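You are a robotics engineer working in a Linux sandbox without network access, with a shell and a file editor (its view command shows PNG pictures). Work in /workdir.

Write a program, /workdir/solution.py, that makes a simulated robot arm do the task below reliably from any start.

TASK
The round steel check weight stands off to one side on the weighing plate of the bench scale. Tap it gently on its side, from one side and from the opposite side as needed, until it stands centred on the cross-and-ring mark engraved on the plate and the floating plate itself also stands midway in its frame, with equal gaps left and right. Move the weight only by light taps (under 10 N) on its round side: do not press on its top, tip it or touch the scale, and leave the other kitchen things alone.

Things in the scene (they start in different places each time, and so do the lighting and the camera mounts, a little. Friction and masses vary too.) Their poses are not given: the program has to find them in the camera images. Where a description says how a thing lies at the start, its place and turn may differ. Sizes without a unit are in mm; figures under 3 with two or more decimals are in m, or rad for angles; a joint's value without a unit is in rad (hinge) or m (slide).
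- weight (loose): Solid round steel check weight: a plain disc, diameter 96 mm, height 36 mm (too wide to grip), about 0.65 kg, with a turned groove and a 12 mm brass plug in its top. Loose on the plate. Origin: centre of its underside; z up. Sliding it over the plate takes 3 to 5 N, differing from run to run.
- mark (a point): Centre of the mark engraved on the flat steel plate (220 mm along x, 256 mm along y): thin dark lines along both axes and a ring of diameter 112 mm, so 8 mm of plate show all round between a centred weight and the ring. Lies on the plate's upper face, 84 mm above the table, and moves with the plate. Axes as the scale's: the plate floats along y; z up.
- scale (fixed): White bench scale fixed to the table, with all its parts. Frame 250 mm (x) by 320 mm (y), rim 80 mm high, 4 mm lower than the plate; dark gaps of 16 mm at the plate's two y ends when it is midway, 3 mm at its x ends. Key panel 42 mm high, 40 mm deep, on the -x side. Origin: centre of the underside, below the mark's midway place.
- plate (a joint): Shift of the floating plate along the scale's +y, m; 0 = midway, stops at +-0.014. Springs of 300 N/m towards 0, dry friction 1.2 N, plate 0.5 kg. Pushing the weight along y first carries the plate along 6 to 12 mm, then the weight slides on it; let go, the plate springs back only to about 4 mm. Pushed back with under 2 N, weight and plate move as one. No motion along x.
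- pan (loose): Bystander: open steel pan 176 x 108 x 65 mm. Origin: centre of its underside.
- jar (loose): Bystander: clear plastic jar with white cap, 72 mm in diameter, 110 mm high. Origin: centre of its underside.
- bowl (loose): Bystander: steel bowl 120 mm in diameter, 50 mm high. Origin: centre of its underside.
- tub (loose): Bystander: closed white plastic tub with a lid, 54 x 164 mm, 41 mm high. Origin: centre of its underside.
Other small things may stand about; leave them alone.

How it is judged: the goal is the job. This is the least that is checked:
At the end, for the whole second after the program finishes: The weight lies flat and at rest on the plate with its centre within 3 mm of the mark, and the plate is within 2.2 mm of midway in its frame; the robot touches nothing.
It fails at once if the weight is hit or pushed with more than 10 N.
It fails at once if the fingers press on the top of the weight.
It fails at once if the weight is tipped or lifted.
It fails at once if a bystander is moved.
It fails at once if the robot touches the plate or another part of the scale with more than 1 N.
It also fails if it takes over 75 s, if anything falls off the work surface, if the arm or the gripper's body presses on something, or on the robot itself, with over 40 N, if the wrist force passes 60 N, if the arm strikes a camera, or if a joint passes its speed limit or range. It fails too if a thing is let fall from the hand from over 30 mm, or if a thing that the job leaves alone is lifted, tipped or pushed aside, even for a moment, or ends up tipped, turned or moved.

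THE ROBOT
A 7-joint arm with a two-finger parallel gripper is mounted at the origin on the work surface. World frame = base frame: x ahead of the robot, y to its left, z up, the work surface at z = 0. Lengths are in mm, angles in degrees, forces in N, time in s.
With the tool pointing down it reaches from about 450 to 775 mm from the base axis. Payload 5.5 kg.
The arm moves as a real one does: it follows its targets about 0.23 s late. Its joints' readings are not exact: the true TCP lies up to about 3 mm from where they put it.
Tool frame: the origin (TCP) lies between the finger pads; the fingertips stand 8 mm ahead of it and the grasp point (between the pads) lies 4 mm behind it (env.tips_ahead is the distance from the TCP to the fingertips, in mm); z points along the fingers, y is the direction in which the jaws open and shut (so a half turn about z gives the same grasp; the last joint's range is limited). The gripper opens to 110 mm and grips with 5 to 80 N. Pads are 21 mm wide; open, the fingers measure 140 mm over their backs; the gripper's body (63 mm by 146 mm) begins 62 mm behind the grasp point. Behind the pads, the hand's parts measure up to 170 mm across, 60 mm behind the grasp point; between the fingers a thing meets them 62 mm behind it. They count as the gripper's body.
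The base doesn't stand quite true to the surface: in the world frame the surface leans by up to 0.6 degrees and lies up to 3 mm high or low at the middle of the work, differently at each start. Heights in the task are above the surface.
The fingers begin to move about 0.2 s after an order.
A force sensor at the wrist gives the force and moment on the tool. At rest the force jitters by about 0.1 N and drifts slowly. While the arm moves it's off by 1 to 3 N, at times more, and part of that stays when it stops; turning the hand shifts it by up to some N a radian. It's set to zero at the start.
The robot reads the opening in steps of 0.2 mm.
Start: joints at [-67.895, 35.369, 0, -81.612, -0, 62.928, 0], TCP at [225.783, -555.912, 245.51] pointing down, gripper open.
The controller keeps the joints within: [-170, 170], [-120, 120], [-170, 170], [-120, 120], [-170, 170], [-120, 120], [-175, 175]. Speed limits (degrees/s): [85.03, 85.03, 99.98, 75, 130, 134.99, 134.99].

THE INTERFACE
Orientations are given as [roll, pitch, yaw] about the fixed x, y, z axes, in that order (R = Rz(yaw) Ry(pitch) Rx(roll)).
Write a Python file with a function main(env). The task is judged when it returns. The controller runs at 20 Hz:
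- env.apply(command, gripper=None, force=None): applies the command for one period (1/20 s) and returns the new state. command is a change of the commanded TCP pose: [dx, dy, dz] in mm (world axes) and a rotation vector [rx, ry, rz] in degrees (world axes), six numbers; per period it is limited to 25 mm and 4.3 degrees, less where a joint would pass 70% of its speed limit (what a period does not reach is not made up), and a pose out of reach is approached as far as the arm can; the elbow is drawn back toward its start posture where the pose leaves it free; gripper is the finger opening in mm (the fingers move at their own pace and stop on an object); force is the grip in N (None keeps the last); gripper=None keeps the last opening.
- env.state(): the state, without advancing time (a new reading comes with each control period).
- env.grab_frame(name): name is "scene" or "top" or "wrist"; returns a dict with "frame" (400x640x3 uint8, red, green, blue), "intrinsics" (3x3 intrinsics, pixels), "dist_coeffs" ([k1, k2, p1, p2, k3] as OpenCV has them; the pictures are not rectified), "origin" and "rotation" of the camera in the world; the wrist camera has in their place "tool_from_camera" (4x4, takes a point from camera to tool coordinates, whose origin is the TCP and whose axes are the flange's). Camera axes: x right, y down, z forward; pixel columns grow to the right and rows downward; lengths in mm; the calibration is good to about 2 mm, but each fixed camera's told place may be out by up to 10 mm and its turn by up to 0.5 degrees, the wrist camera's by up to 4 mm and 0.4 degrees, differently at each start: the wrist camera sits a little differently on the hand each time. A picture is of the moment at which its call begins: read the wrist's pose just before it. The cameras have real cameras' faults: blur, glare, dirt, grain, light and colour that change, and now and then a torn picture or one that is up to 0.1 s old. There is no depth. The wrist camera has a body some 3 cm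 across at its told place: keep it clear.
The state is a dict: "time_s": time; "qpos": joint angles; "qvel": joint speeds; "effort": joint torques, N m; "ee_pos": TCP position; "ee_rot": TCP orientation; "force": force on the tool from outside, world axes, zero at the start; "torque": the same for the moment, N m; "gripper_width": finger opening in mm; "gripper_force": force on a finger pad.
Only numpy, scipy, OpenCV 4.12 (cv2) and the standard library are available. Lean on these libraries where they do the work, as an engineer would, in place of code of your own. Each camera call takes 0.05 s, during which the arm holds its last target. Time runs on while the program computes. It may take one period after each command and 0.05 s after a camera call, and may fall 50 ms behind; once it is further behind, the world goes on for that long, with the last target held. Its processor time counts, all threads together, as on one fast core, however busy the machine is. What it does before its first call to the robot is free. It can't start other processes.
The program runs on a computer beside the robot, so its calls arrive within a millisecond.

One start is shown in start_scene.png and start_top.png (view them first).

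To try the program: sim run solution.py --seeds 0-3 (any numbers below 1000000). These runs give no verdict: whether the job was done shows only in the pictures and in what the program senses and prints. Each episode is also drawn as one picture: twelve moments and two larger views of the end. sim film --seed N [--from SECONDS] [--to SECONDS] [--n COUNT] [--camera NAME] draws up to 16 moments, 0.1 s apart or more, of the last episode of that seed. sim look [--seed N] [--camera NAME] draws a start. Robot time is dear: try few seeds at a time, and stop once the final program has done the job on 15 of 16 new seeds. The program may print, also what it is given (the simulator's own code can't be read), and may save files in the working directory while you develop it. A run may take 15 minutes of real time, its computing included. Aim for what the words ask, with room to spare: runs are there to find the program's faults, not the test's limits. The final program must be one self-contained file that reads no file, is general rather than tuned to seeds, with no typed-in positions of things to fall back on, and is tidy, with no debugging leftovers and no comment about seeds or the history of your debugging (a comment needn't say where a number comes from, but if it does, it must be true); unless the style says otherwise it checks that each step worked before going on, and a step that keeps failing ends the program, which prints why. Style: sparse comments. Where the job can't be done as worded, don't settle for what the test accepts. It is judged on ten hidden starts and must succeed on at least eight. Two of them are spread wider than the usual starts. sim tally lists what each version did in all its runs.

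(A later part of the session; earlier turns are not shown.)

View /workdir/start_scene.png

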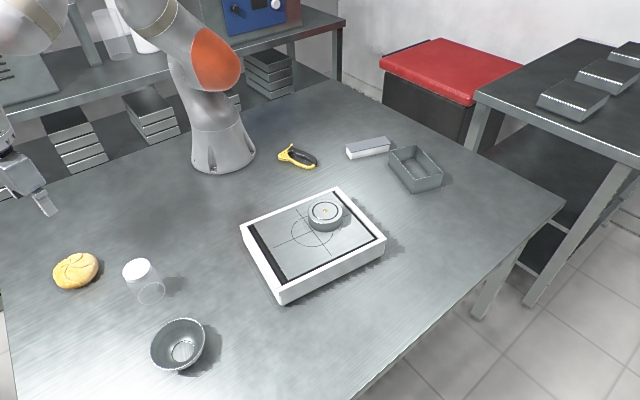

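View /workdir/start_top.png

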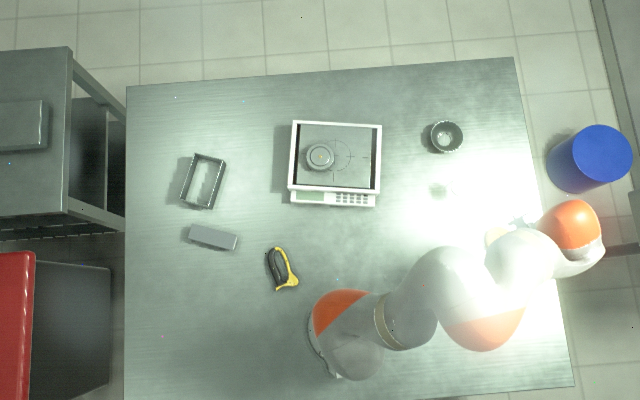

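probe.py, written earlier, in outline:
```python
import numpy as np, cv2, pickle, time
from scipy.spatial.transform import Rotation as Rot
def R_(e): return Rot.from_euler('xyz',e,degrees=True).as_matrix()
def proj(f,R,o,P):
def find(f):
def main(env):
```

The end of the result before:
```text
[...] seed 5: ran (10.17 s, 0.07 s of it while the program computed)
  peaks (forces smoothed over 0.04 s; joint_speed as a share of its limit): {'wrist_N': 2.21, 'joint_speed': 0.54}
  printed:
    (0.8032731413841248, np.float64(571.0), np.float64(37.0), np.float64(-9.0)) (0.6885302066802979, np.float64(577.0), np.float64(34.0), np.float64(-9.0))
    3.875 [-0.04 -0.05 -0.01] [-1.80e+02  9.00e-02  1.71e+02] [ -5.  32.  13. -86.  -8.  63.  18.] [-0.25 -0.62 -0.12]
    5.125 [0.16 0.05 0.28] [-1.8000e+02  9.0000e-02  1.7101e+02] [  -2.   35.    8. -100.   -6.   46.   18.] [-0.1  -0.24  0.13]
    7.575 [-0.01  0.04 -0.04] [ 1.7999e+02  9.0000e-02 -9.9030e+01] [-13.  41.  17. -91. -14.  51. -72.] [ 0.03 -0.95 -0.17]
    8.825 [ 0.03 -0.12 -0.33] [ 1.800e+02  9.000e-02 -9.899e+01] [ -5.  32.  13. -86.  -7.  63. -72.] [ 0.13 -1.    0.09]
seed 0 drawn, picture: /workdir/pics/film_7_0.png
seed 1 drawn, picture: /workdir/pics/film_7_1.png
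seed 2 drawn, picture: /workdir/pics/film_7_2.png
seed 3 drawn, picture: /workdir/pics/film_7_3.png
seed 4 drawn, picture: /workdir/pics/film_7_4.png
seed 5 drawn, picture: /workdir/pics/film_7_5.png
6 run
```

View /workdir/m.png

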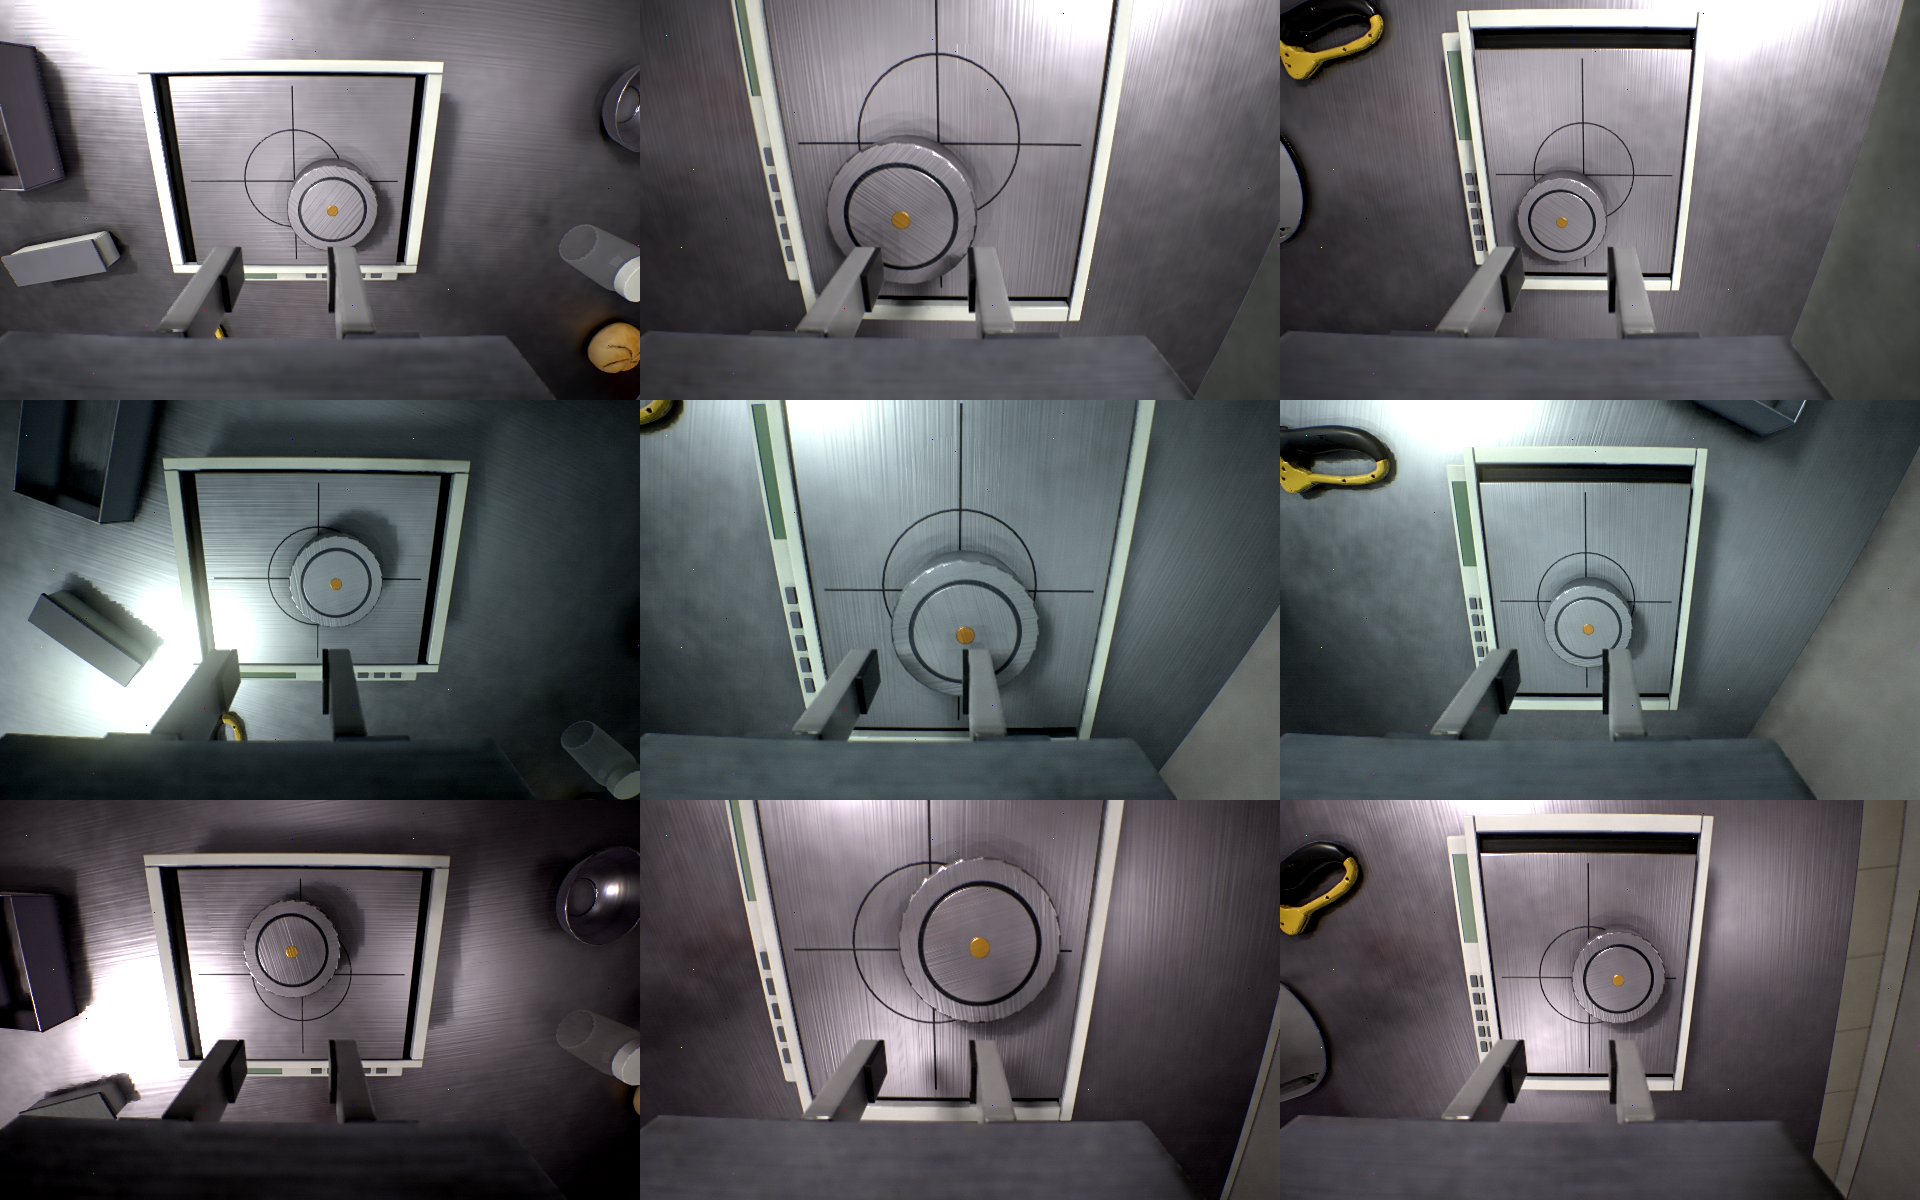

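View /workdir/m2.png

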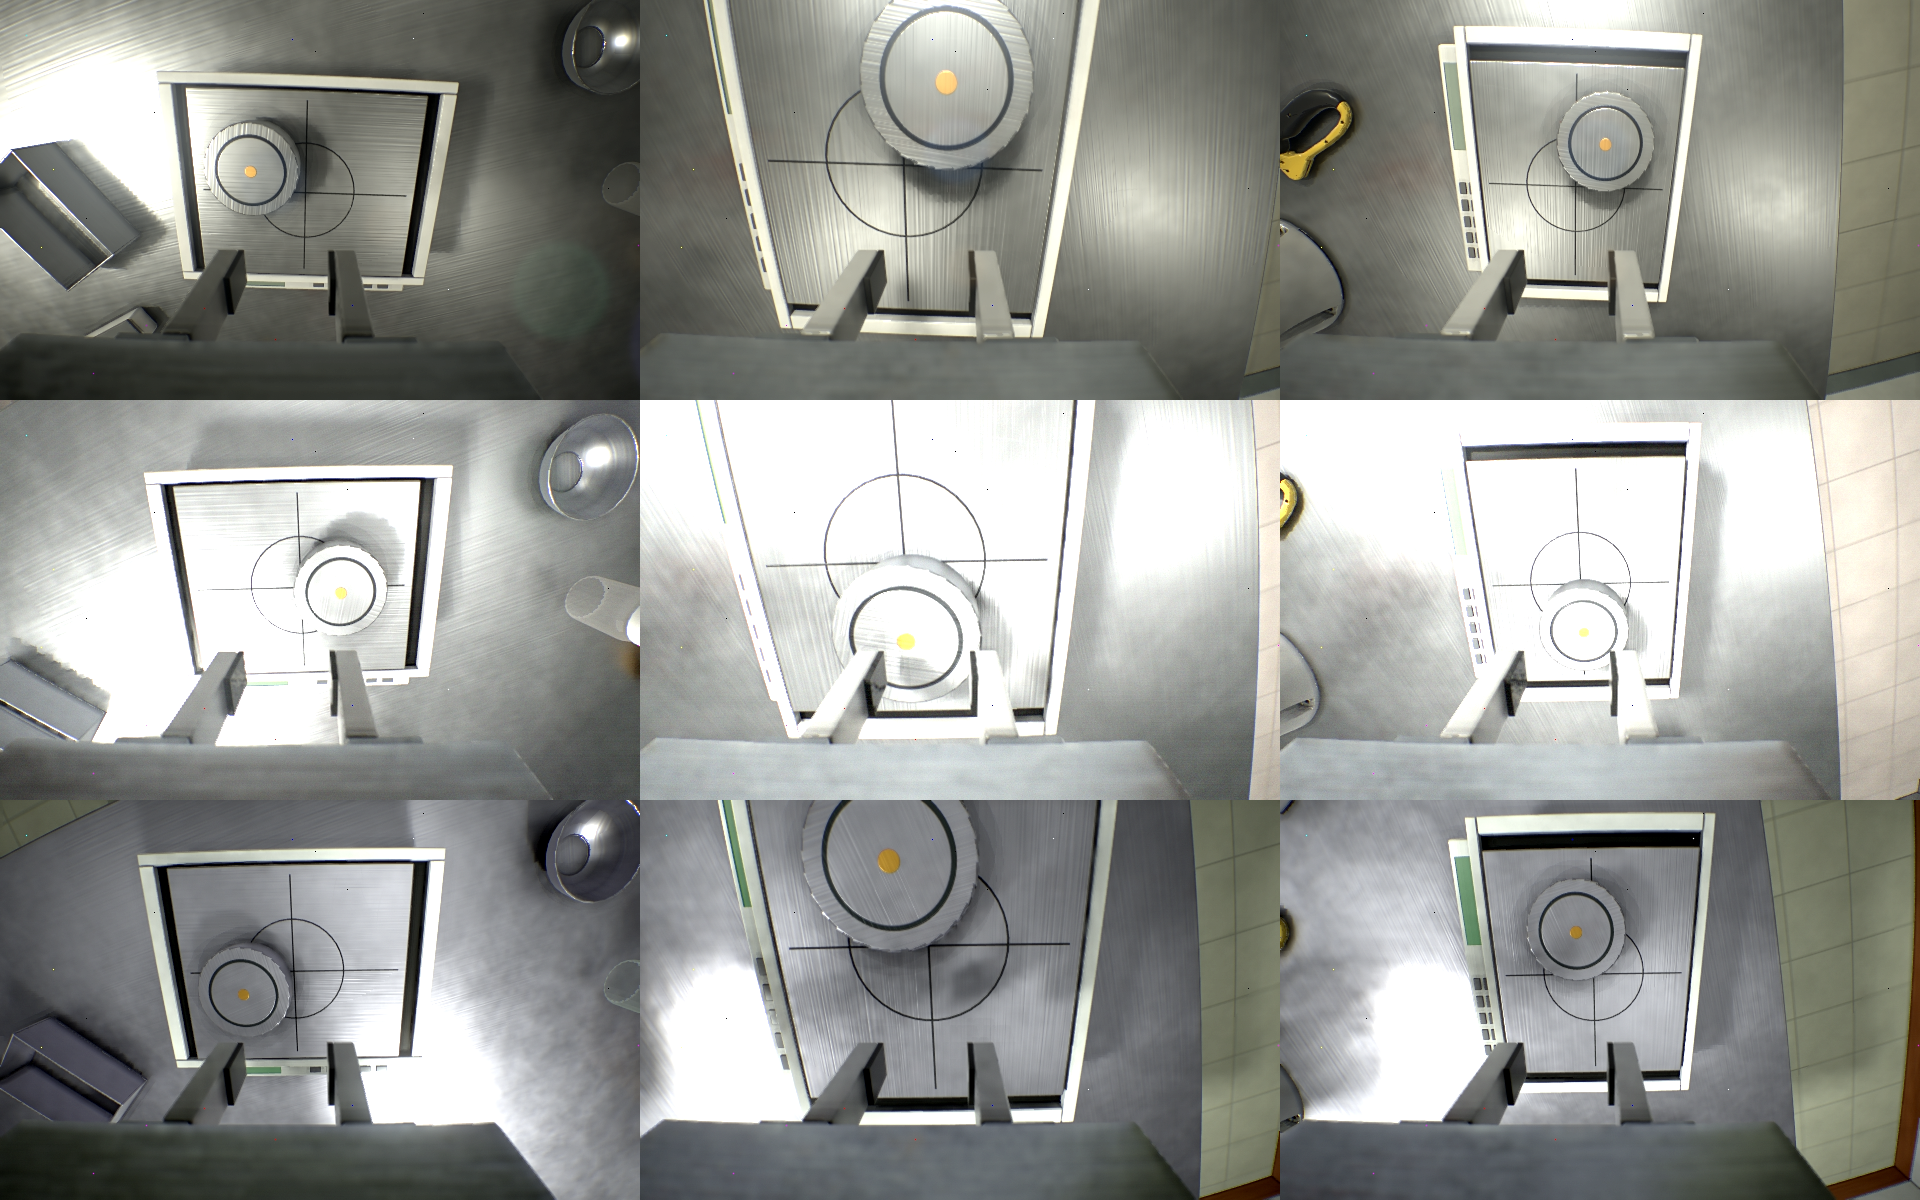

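```bash
cd /workdir; cat > v.py <<'E'
from probe import *
import glob
ps=sorted(glob.glob('data/p_*'));rows=[]
for p in (ps[0],ps[3]):
    top,sc,b,o=pickle.load(open(p,'rb'));r=[]
    for i,z in ((0,84),(3,84),(1,120)):
        s,f=o[i];R=R_(s['ee_rot']);T=f['tool_from_camera']
        u=np.arange(-170,170,.5);U,V=np.meshgrid(-u,-u,indexing='ij');a=np.radians(b[3])
        P=np.dstack([b[1]+U*np.cos(a)-V*np.sin(a),b[2]+U*np.sin(a)+V*np.cos(a),U*0+z])
        r.append(cv2.remap(f['frame'],proj(f,R@T[:3,:3],s['ee_pos']+R@T[:3,3],P),None,2)[...,::-1])
    rows.append(np.hstack(r))
cv2.imwrite('m.png',np.vstack(rows))
for p in ps:
    f=pickle.load(open(p,'rb'))[3][0][1];print(f['tool_from_camera'][:3,3],Rot.from_matrix(f['tool_from_camera'][:3,:3]).as_euler('xyz',degrees=True),f['intrinsics'].ravel()[[0,4,2,5]],f['dist_coeffs'])
f=pickle.load(open(ps[0],'rb'))[3][0][1];T=f['tool_from_camera']
I=cv2.resize(f['frame'][220:360,140:400,::-1],None,fx=6,fy=6,interpolation=2)
for x in(-10.5,10.5):
  for y in(-39,-24,24,39):
    for z in(8,-16,-40):
        q=(proj(f,T[:3,:3],T[:3,3],np.array([x,y,z]))-[140,220]+.5)*6
        cv2.circle(I,tuple(q.astype(int).tolist()),3,(0,0,255) if x<0 else (0,255,0),-1)
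cv2.imwrite('m2.png',I)
E
python3 v.py
```

View /workdir/m.png

View /workdir/m2.png

```text
[ -85.12774768  -18.92809626 -127.99738204] [-1.89962048e+01 -4.84343224e-02 -9.00293523e+01] [278.11111111 282.05555556 319.5        199.5       ] [-0.0428 -0.001   0.      0.      0.    ]
[ -85.12899537  -18.92744829 -127.99838747] [-1.89962048e+01 -4.84343224e-02 -9.00293523e+01] [278.11111111 282.05555556 319.5        199.5       ] [-0.0428 -0.001   0.      0.      0.    ]
[ -85.12212627  -18.91992851 -127.99879009] [-1.89962048e+01 -4.84343224e-02 -9.00293523e+01] [278.11111111 282.05555556 319.5        199.5       ] [-0.0428 -0.001   0.      0.      0.    ]
[ -85.12257601  -18.91639997 -128.0009308 ] [-1.89962048e+01 -4.84343224e-02 -9.00293523e+01] [278.11111111 282.05555556 319.5        199.5       ] [-0.0428 -0.001   0.      0.      0.    ]
[ -85.12811783  -18.93320446 -127.99487022] [-1.89962048e+01 -4.84343224e-02 -9.00293523e+01] [278.11111111 282.05555556 319.5        199.5       ] [-0.0428 -0.001   0.      0.      0.    ]
[ -85.1308391   -18.92875095 -127.99867184] [-1.89962048e+01 -4.84343224e-02 -9.00293523e+01] [278.11111111 282.05555556 319.5        199.5       ] [-0.0428 -0.001   0.      0.      0.    ]
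```

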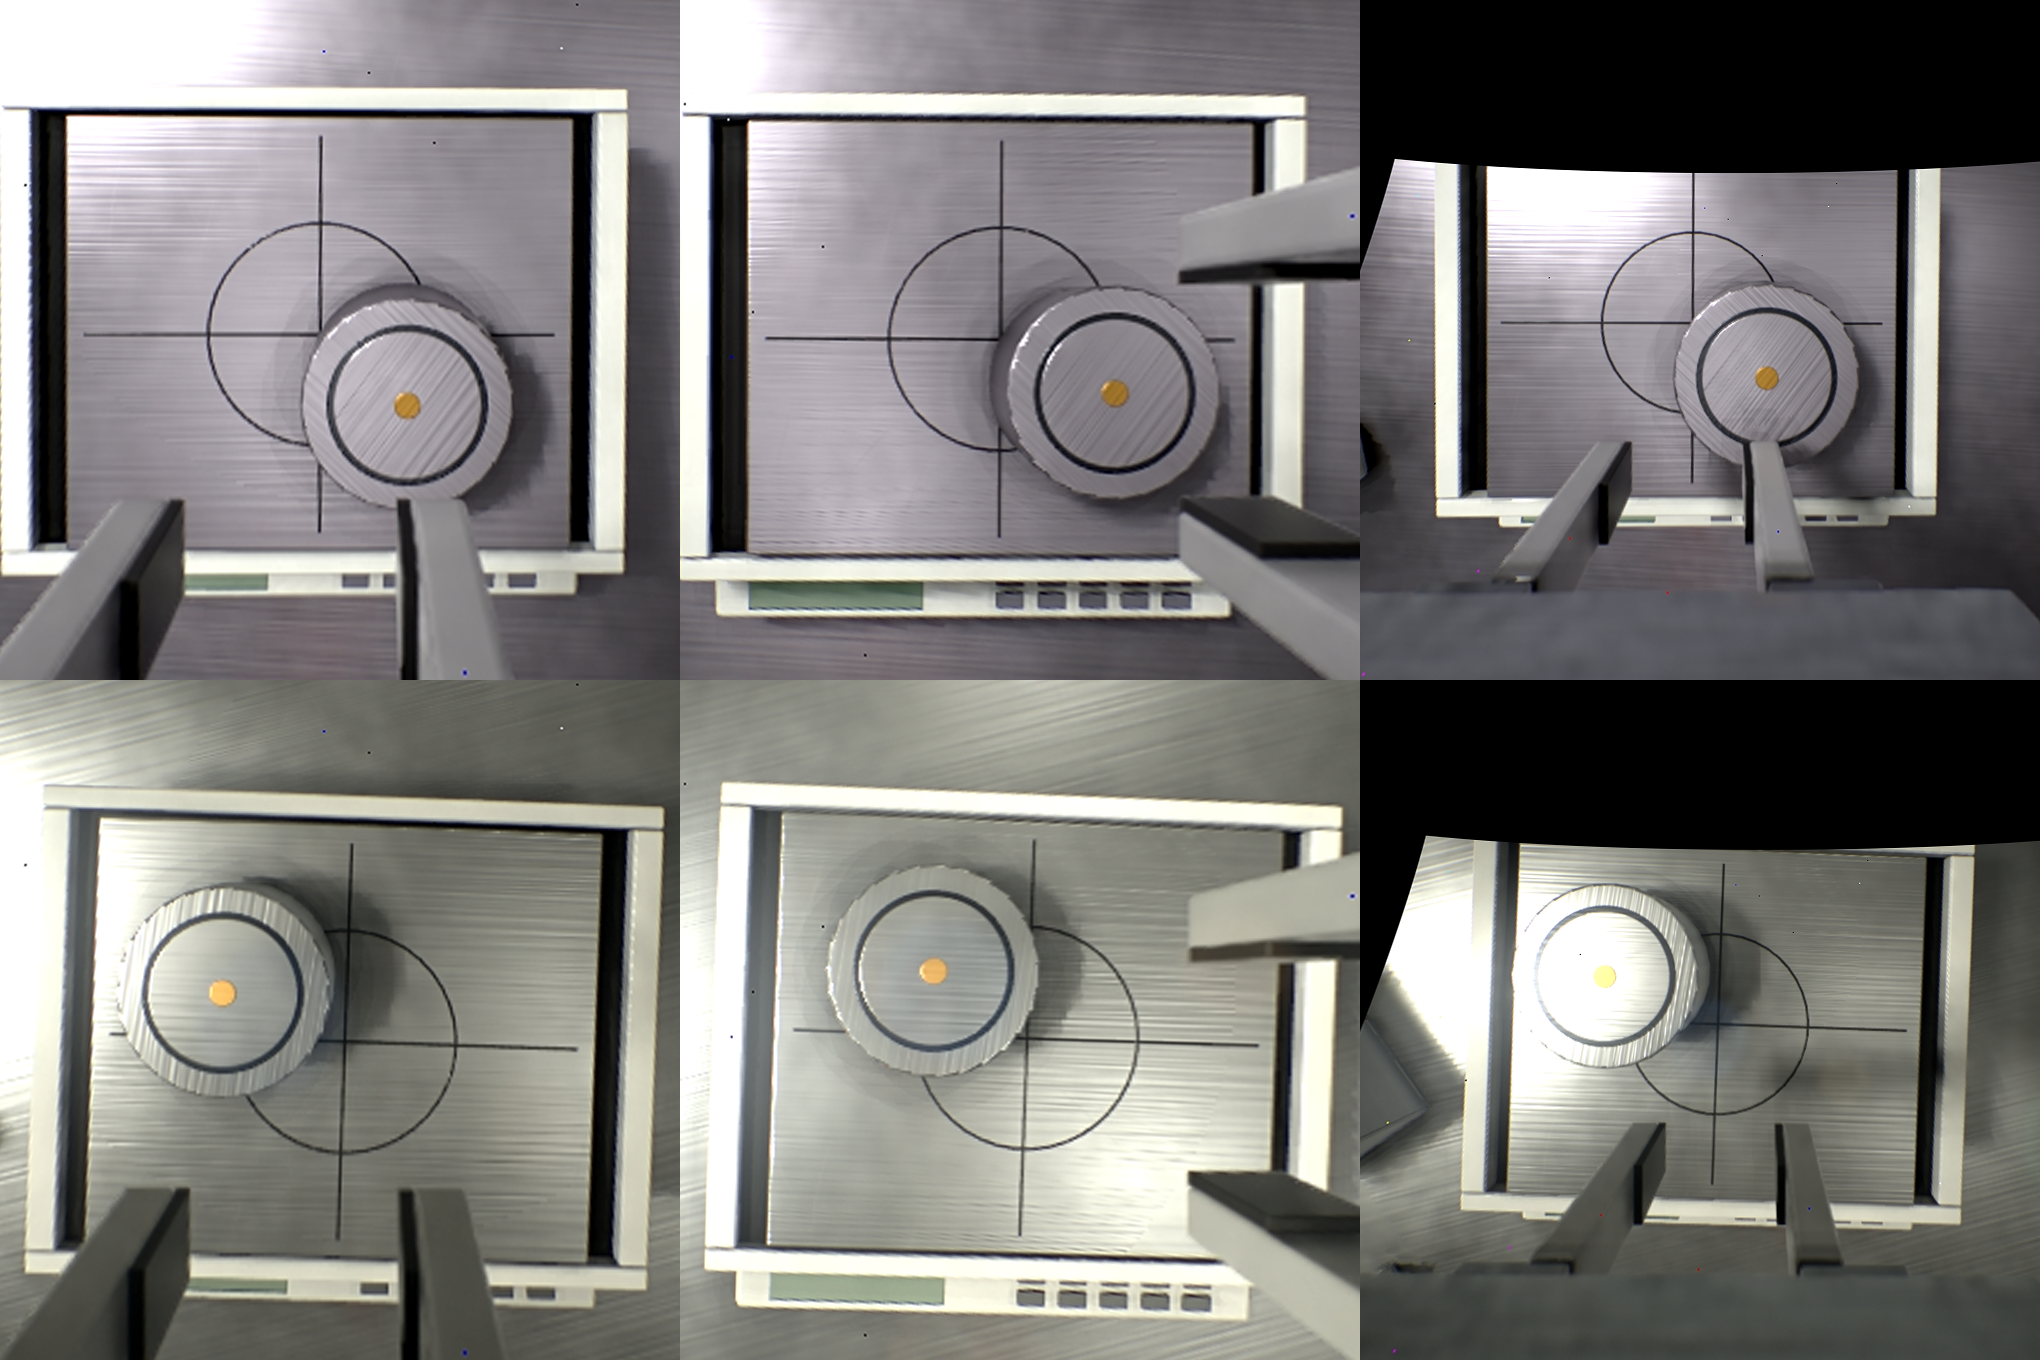

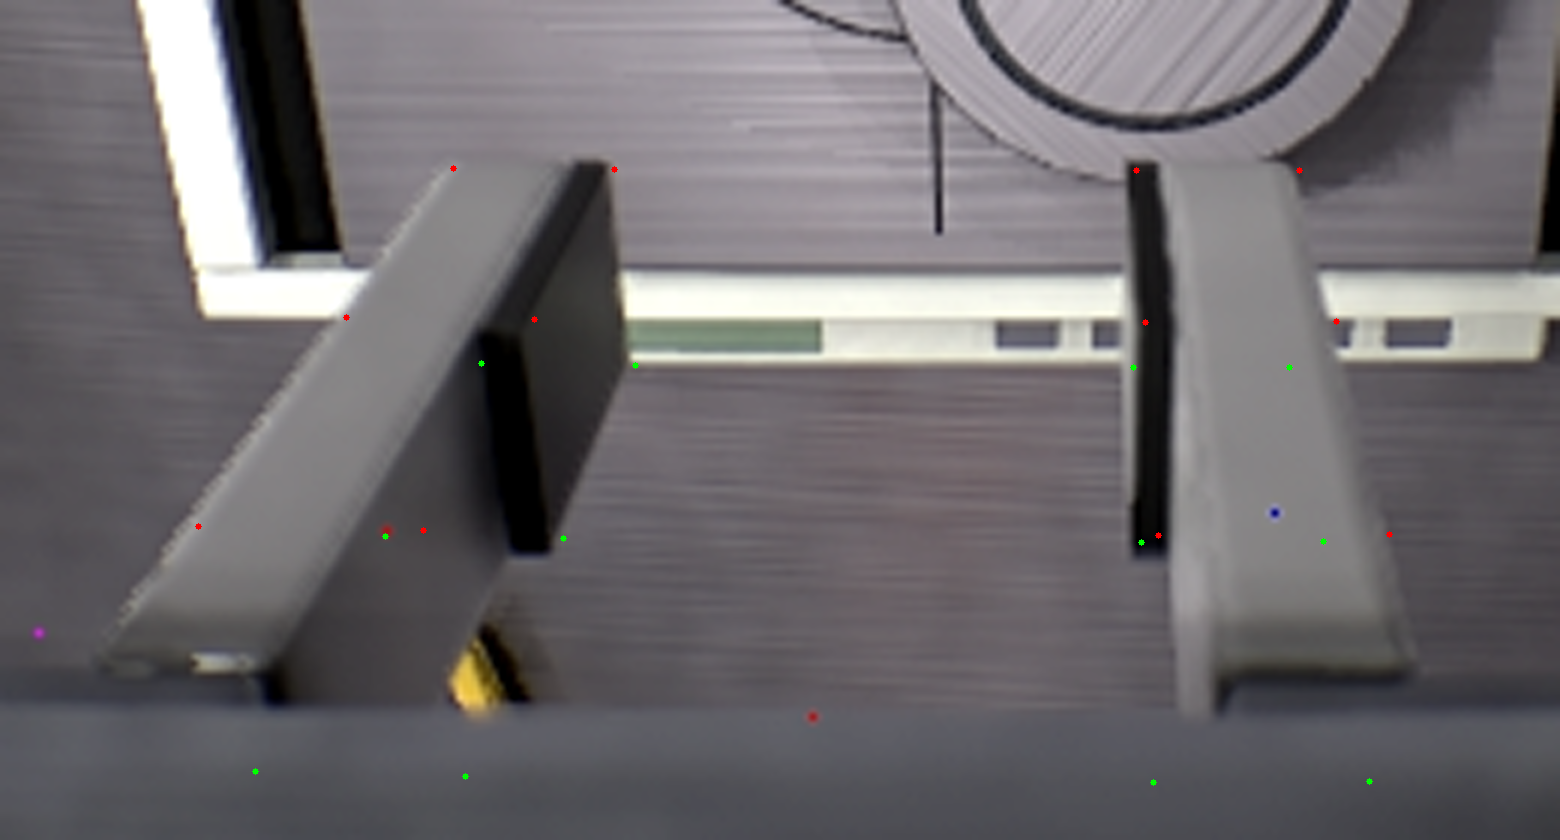

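```bash
cd /workdir; cat > vis.py <<'E'
"""Centre the check weight on the scale's mark, and the floating plate in its frame.

The half-open fingertips tap the weight together, which keeps it from veering off and
holds it in view of the wrist camera. Lengths are in mm, angles in radians.
"""
from dataclasses import dataclass

import cv2
import numpy as np
from scipy.ndimage import gaussian_filter1d
from scipy.optimize import least_squares
from scipy.spatial.transform import Rotation

PLATE_Z = 84.0
PLATE_HALF = (110.0, 128.0)
WELL_HALF = (113.0, 144.0)
FRAME_HALF = (125.0, 160.0)
RIM_DROP = 4.0
WELL_DROP = 9.0  # from the plate's face down to where the gaps turn dark
RING_R = 56.0
WEIGHT_R = 48.0
WEIGHT_H = 36.0
GROOVE_R = 35.0
PLUG_R = 6.0
SPRING = 0.3  # N/mm
PLATE_FRICTION = 1.2
LEAST_SLIDE_FORCE = 3.0

OPENING = 54.0
FINGER_HALF_WIDTH = 10.5
FINGER_THICKNESS = 15.0
#CONST

CROSS_X, CROSS_Y, RING, GROOVE, PLATE_END, WELL_END, FRAME_END, FRAME_SIDE = range(8)


class Failure(Exception):
    pass


def unit(angle):
    return np.array([np.cos(angle), np.sin(angle)])


def turn(angle):
    return np.column_stack([unit(angle), unit(angle + np.pi / 2)])


def from_rpy(degrees):
    return Rotation.from_euler("xyz", degrees, degrees=True)


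def grid(half, step):
    axis = np.arange(-half, half + step / 2, step)
    return np.meshgrid(axis, axis, indexing="ij")


def high_pass(image, sigma):
    image = image.astype(np.float32)
    return cv2.GaussianBlur(image, (0, 0), 0.8) - cv2.GaussianBlur(image, (0, 0), sigma)


def best_match(image, template):
    """Score and offset, in cells from the image's middle, of the template's best place."""
    scores = cv2.matchTemplate(image, template, cv2.TM_CCOEFF_NORMED)
    cell = np.unravel_index(scores.argmax(), scores.shape)
    return scores[cell], cell - (np.array(scores.shape) - 1) / 2


class Picture:
    def __init__(self, env, name):
        state = env.state()
        shot = env.grab_frame(name)
        self.rgb = shot["frame"].astype(np.float32)
        self.grey = cv2.cvtColor(self.rgb, cv2.COLOR_RGB2GRAY)
        self.intrinsics = np.array(shot["intrinsics"], float)
        self.distortion = np.array(shot["dist_coeffs"], float)
        self.tcp = np.array(state["ee_pos"])
        self.tool = from_rpy(state["ee_rot"]).as_matrix()
        if name == "wrist":
            mount = np.array(shot["tool_from_camera"])
            self.axes, self.origin = self.tool @ mount[:3, :3], self.tcp + self.tool @ mount[:3, 3]
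        else:
            self.axes, self.origin = from_rpy(shot["rotation"]).as_matrix(), np.array(shot["origin"])

    def pixels(self, points):
        local = (points - self.origin) @ self.axes
        return cv2.projectPoints(local, np.zeros(3), np.zeros(3), self.intrinsics, self.distortion)[0][:, 0]

    def from_above(self, centre, yaw, half, step):
        """Colour picture of a level square, rows along its x and columns along its y."""
        plane = np.zeros((3, 3))
        plane[:2, :2] = turn(yaw)[:, ::-1] * step
        plane[:, 2] = centre - np.r_[turn(yaw) @ [half, half], 0] - self.origin
        size = round(2 * half / step) + 1
        maps = cv2.initUndistortRectifyMap(self.intrinsics, self.distortion, np.linalg.inv(self.axes.T @ plane),
                                           np.eye(3), (size, size), cv2.CV_32FC1)
        return cv2.remap(self.rgb, *maps, cv2.INTER_LINEAR, borderMode=cv2.BORDER_REPLICATE)

    def shows(self, points):
        """Which points fall inside the wrist picture and are not hidden by the hand."""
        inner, outer, half = OPENING / 2, OPENING / 2 + FINGER_THICKNESS, FINGER_HALF_WIDTH
        boxes = [((-half, half), (side * inner, side * outer), (-66, 8)) for side in (-1, 1)]
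        boxes.append(((-33, 0), (-85, 0, 85), (-80, -62)))
        free = np.ones(self.grey.shape, np.uint8)
        for box in boxes:
            corners = np.stack(np.meshgrid(*box), -1).reshape(-1, 3) @ self.tool.T + self.tcp
            cv2.fillConvexPoly(free, cv2.convexHull(self.pixels(corners).astype(np.int32)), 0)
        free = cv2.erode(free, np.ones((17, 17), np.uint8), borderValue=0)
        return cv2.remap(free, self.pixels(points)[None].astype(np.float32), None, cv2.INTER_NEAREST)[0] > 0


@dataclass
class Scene:
    """Mark's position (3), scale's roll, pitch and yaw, weight's offset from the mark (2), plate's shift."""
    values: np.ndarray

    @property
    def mark(self):
        return self.values[:3]

    @property
    def yaw(self):
        return self.values[5]

    @property
    def offset(self):
        return self.values[6:8]

    @property
    def shift(self):
        return self.values[8]

    @property
    def axes(self):
        return Rotation.from_euler("xyz", self.values[3:6]).as_matrix()

    @property
    def weight(self):
        return self.mark[:2] + turn(self.yaw) @ self.offset

    def place(self, points, kinds):
        """Outline points in the mark's frame."""
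        points = points.copy()
        points[kinds == GROOVE, :2] += self.offset
        points[kinds >= WELL_END, 1] -= self.shift
        return points


def outline():
    """Points, normals and kinds of the lines and edges; an edge's normal points to its bright side."""
    rows = []
    for t in np.r_[-92:-9:4, 12:93:4]:
        if abs(abs(t) - RING_R) > 3:
            rows.append((t, 0, 0, 0, 1, CROSS_X))
    for t in np.r_[-112:-9:4, 12:113:4]:
        if abs(abs(t) - RING_R) > 3:
            rows.append((0, t, 0, 1, 0, CROSS_Y))
    for angle in np.radians(np.arange(2.5, 360, 5)):
        rows.append((*RING_R * unit(angle), 0, *unit(angle), RING))
        rows.append((*GROOVE_R * unit(angle), WEIGHT_H, *unit(angle), GROOVE))
    for side in (-1, 1):
        for t in np.arange(-100, 101, 8):
            rows.append((t, side * PLATE_HALF[1], 0, 0, -side, PLATE_END))
            rows.append((t, side * WELL_HALF[1], -WELL_DROP, 0, side, WELL_END))
            rows.append((t, side * FRAME_HALF[1], -RIM_DROP, 0, -side, FRAME_END))
            rows.append((side * FRAME_HALF[0], t, -RIM_DROP, -side, 0, FRAME_SIDE))
    rows = np.array(rows, float)
    return rows[:, :3], np.c_[rows[:, 3:5], np.zeros(len(rows))], rows[:, 5].astype(int)


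POINTS, NORMALS, KINDS = outline()


def find_scale(picture):
    """Score and rough pose of the white frame with its dark gaps in a fixed camera's picture."""
    step, middle_of_reach = 3.0, np.array([600.0, 0.0, PLATE_Z])
    image = high_pass(picture.from_above(middle_of_reach, 0, 540, step).mean(2), 5)
    cells = np.dstack(grid(210, step))
    found = []
    for yaw in np.radians(np.arange(-90, 90, 3)):
        local = np.abs(cells @ turn(yaw))
        template = np.zeros(cells.shape[:2])
        for half, shade in ((FRAME_HALF, 1), (WELL_HALF, -1), (PLATE_HALF, 0)):
            template[(local < half).all(2)] = shade
        found.append((*best_match(image, high_pass(template, 5)), yaw))
    score, cell, yaw = max(found, key=lambda f: f[0])
    return score, Scene(np.r_[middle_of_reach + np.r_[cell * step, 0], 0, 0, yaw, 0, 0, 0])


def dark_lines(rgb, width):
    grey = cv2.GaussianBlur(cv2.cvtColor(rgb, cv2.COLOR_RGB2GRAY), (0, 0), 0.7)
    ground = cv2.morphologyEx(grey, cv2.MORPH_CLOSE, np.ones((width, width), np.uint8))
    return np.minimum((ground - grey) / (ground + 10), 0.3)


def find_mark_and_weight(picture, guess, yaw_spread):
    """Template search around the guess, good to a millimetre or two."""
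    x, y = grid(112, 1)
    lines = (np.abs(np.hypot(x, y) - RING_R) < 0.8) | (x == 0) | ((y == 0) & (np.abs(x) < 100))
    template = cv2.GaussianBlur(lines.astype(np.float32), (0, 0), 1.3)
    found = [(*best_match(dark_lines(picture.from_above(guess.mark, yaw, 150, 1), 5), template), yaw)
             for yaw in guess.yaw + np.radians(np.arange(-yaw_spread, yaw_spread + 1))]
    _, cell, yaw = max(found, key=lambda f: f[0])
    mark = guess.mark + np.r_[turn(yaw) @ cell, 0]

    radius = np.hypot(*grid(42, 1))
    template = ((np.abs(radius - GROOVE_R) < 1.5) | (radius < PLUG_R)).astype(np.float32)
    top = picture.from_above(mark + [0, 0, WEIGHT_H], yaw, 140, 1)
    warmth = (top[..., 0] - top[..., 2]) / (top[..., 0] + 20)
    brass = np.clip(warmth - np.median(warmth), 0, 0.3)
    _, offset = best_match(dark_lines(top, 7) + brass, cv2.GaussianBlur(template, (0, 0), 1))
    return Scene(np.r_[mark, guess.values[3:5], yaw, offset, 0])


def trace_outline(picture, scene, reach):
    """Indices of the outline points found within reach of their places, and the rays to them."""
    local = scene.place(POINTS, KINDS)
    eye = (picture.origin - scene.mark) @ scene.axes
    world, normals = local @ scene.axes.T + scene.mark, NORMALS @ scene.axes.T
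    seen = picture.shows(world)
    for height in np.linspace(0, WEIGHT_H, 4):
        passing = local + (eye - local) * ((height - local[:, 2:]) / (eye[2] - local[:, 2:]))
        seen &= (KINDS == GROOVE) | (np.linalg.norm(passing[:, :2] - scene.offset, axis=1) > WEIGHT_R + 2.5)

    step = 0.125
    across = np.arange(-12, 12.01, step)
    centre = picture.pixels(world)
    per_normal = picture.pixels(world + normals) - centre
    per_tangent = picture.pixels(world + np.cross(normals, [0, 0, 1])) - centre
    samples = centre[:, None] + across[:, None] * per_normal[:, None]
    profiles = np.mean([cv2.remap(picture.grey, (samples + t * per_tangent[:, None]).astype(np.float32), None,
                                  cv2.INTER_LINEAR, borderMode=cv2.BORDER_REPLICATE) for t in (-1.2, 0, 1.2)], 0)
    profiles = np.log(profiles + 20)
    sharp = gaussian_filter1d(profiles, 0.7 / step)
    response = np.gradient(sharp, step, axis=1)
    lines = KINDS <= GROOVE
    response[lines] = gaussian_filter1d(profiles[lines], 2.5 / step) - gaussian_filter1d(profiles[lines], 1.1 / step)
    limit = np.where(KINDS >= WELL_END, 2 * reach, reach)
    response[np.abs(across) > limit[:, None]] = -np.inf
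    moved = across[response.argmax(1)]
    seen &= (response.max(1) > 0.015) & (np.abs(moved) < limit - step)
    return np.flatnonzero(seen), (world + moved[:, None] * normals - picture.origin)[seen]


def outline_errors(values, origin, index, rays):
    scene = Scene(values)
    axes = scene.axes
    points = scene.place(POINTS[index], KINDS[index])
    eye, rays = (origin - scene.mark) @ axes, rays @ axes
    hits = eye + rays * ((points[:, 2:] - eye[2]) / rays[:, 2:])
    nearly_level, nearly_midway = 50 * values[3:5], 0.001 * scene.shift
    return np.r_[((hits - points) * NORMALS[index]).sum(1), nearly_level, nearly_midway]


def measure(picture, guess, whole_scale):
    """Fit the scene to a wrist picture; None if it fits badly. The shift needs the whole scale in view."""
    scene = find_mark_and_weight(picture, guess, 3 if whole_scale else 0)
    for reach in (4.5, 2.0):
        index, rays = trace_outline(picture, scene, reach)
        if len(index) < 50:
            return None
        fit = least_squares(outline_errors, scene.values, args=(picture.origin, index, rays), x_scale="jac",
                            loss="soft_l1", f_scale=0.3, ftol=1e-3, max_nfev=25)
        scene = Scene(fit.x)
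    count = np.bincount(KINDS[index][np.abs(fit.fun[:len(index)]) < 1], minlength=8)
    good = count[GROOVE] >= 30 and count[[CROSS_X, CROSS_Y, RING]].sum() >= 25
    if whole_scale:
        good &= count[WELL_END] + count[FRAME_END] >= 25
    return scene if good and abs(scene.mark[2] - PLATE_Z) < 14 else None
E
cat > t.py <<'E'
from vis import *
import vis,glob,pickle,time
np.set_printoptions(precision=2,suppress=True,linewidth=200)
class E:
    def __init__(s,a,b): s.a,s.b=a,b
    def state(s): return s.a
    def grab_frame(s,n): return s.b
def diag(pic,m):
    i,r=trace_outline(pic,m,2.);e=outline_errors(m.values,pic.origin,i,r)[:len(i)];k=KINDS[i];o=[]
    md=lambda x:np.median(x) if len(x)>4 else np.nan
    for kk in (RING,GROOVE): o.append(md(e[k==kk]))
    for kk in (PLATE_END,WELL_END,FRAME_END):
        for sd in(-1,1): o.append(md(e[(k==kk)&(POINTS[i,1]*sd>0)]))
    for sd in(-1,1): o.append(md(e[(k==FRAME_SIDE)&(POINTS[i,0]*sd>0)]))
    v=m.values.copy();v[3:6]*=57.3
    return f'{v} {np.array(o)}'
if __name__=='__main__':
  for p in sorted(glob.glob('data/p_*')):
    top,sc,b,o=pickle.load(open(p,'rb'))
    t=time.time();s,g=find_scale(Picture(E(o[0][0],top),'top'));print(p,s,g.values,time.time()-t)
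    for st,f in o:
        pic=Picture(E(st,f),'wrist');t=time.time();m=measure(pic,g,True);t=time.time()-t
        print(round(t,2),m and diag(pic,m))
E
python3 t.py
```

```text
data/p_556_46_3.pkl 0.8142782 [555.    48.    84.     0.     0.     0.05   0.     0.     0.  ] 0.137650728225708
0.06 [557.53  56.66  80.58   0.58  -0.81   2.75 -21.76 -42.17  -3.51] [ 0.25 -0.25  0.    0.12 -0.5   2.38 -0.75  0.31  0.31 -0.13]
0.05 [557.66  55.17  80.55   0.48  -0.5    2.68 -21.79 -42.44  -3.81] [ 0.38 -0.25  0.06 -0.   -0.62  3.25 -1.13  0.5    nan   nan]
0.05 None
0.05 [555.85  55.16  80.17   0.45  -0.7    2.78 -21.53 -42.42  -3.94] [ 0.38 -0.25 -0.5  -0.13 -0.87  0.13   nan  0.5  -0.13 -0.  ]
data/p_571_166_18.pkl 0.85765356 [570.   165.    84.     0.     0.     0.31   0.     0.     0.  ] 0.13246822357177734
0.05 [580.58 152.    80.29   0.36   0.28  17.6    3.55 -18.45  -2.26] [ 0.25 -0.37  0.25  0.37 -0.06  2.38 -0.63  0.87 -0.   -0.  ]
0.05 [581.18 150.71  81.72  -0.43   0.37  17.52   3.75 -18.66  -5.27] [ 0.12 -0.62   nan  0.   -0.5   0.5  -0.5   2.75   nan   nan]
0.05 None
0.05 [580.22 145.73  80.17   0.52   0.46  17.6    3.6  -18.65  -1.75] [ 0.19 -0.25   nan -0.12   nan -0.     nan  0.    0.12  0.12]
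data/p_571_37_-9.pkl 0.8272967 [570.    39.    84.     0.     0.    -0.16   0.     0.     0.  ] 0.1301283836364746
0.05 [580.26  37.66  77.88   0.79  -0.14  -9.31  31.49   7.52  -4.33] [ 0.37 -0.38  0.5   0.38 -0.13  1.75 -0.87  1.25  0.25 -0.  ]
0.05 [580.29  35.93  78.12   1.52   1.11  -9.65  30.87   8.6   -3.29] [ 0.   -0.25  0.25  0.5  -1.12  2.   -0.69  0.62   nan   nan]
0.05 None
0.05 [577.68  41.18  77.11   0.76  -0.06  -9.27  31.63   7.18  -4.13] [ 0.37 -0.25 -0.38 -0.5  -1.38 -0.13   nan  0.38  0.   -0.06]
data/p_586_49_-14.pkl 0.836885 [585.    51.    84.     0.     0.    -0.26   0.     0.     0.  ] 0.12922000885009766
0.05 [574.04  50.23  80.09   0.28  -0.39 -16.97  31.61  53.72  -0.91] [ 0.37 -0.37  0.63  0.25 -0.12  2.25 -0.37  0.75  0.13 -0.  ]
0.04 [574.23  49.09  80.84   0.06   0.06 -17.06  31.26  53.81  -1.96] [ 0.13 -0.25  1.37  0.25  0.    3.75 -0.63  2.     nan   nan]
0.05 None
0.05 [575.86  47.04  79.47   0.69  -0.3  -17.04  31.63  53.84  -0.65] [ 0.38 -0.25  0.25 -0.37   nan  0.25   nan  0.38  0.25  0.  ]
data/p_619_-35_-21.pkl 0.82289493 [618.   -33.    84.     0.     0.    -0.37   0.     0.     0.  ] 0.12894701957702637
0.05 [616.05 -30.9   84.6    1.09   0.65 -19.89   3.27 -42.1    1.4 ] [ 0.12 -0.5   0.13  0.38 -0.38  1.62 -1.    0.38   nan -0.12]
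0.05 [615.74 -32.41  84.48   0.89   0.29 -19.9    3.62 -42.39   1.76] [ 0.37 -0.25  0.    0.12 -0.88 -2.62 -0.75 -0.12   nan   nan]
0.04 None
0.05 [616.15 -33.85  84.69   0.87   0.55 -19.83   3.79 -42.37   1.94] [ 0.25 -0.37 -0.12 -0.     nan -0.25   nan -0.38   nan  0.06]
data/p_679_19_-18.pkl 0.8078711 [678.    21.    84.     0.     0.    -0.31   0.     0.     0.  ] 0.12932562828063965
0.05 [694.68  25.22  79.16   0.44   0.49 -17.11 -15.2   49.91   2.12] [ 0.37 -0.25  0.    0.    0.87 -0.25  0.75 -1.12  0.19  0.25]
0.05 [695.06  23.97  79.48   0.33   0.37 -17.21 -15.28  50.12   2.81] [ 0.37 -0.13  0.13  0.13  0.87 -0.5   1.5  -2.     nan   nan]
0.05 None
0.05 [693.    25.04  79.77  -0.3    0.47 -17.09 -15.11  49.14   1.13] [ 0.25 -0.38  0.5  -0.25  2.25 -0.13   nan -0.5   0.25  0.5 ]
```

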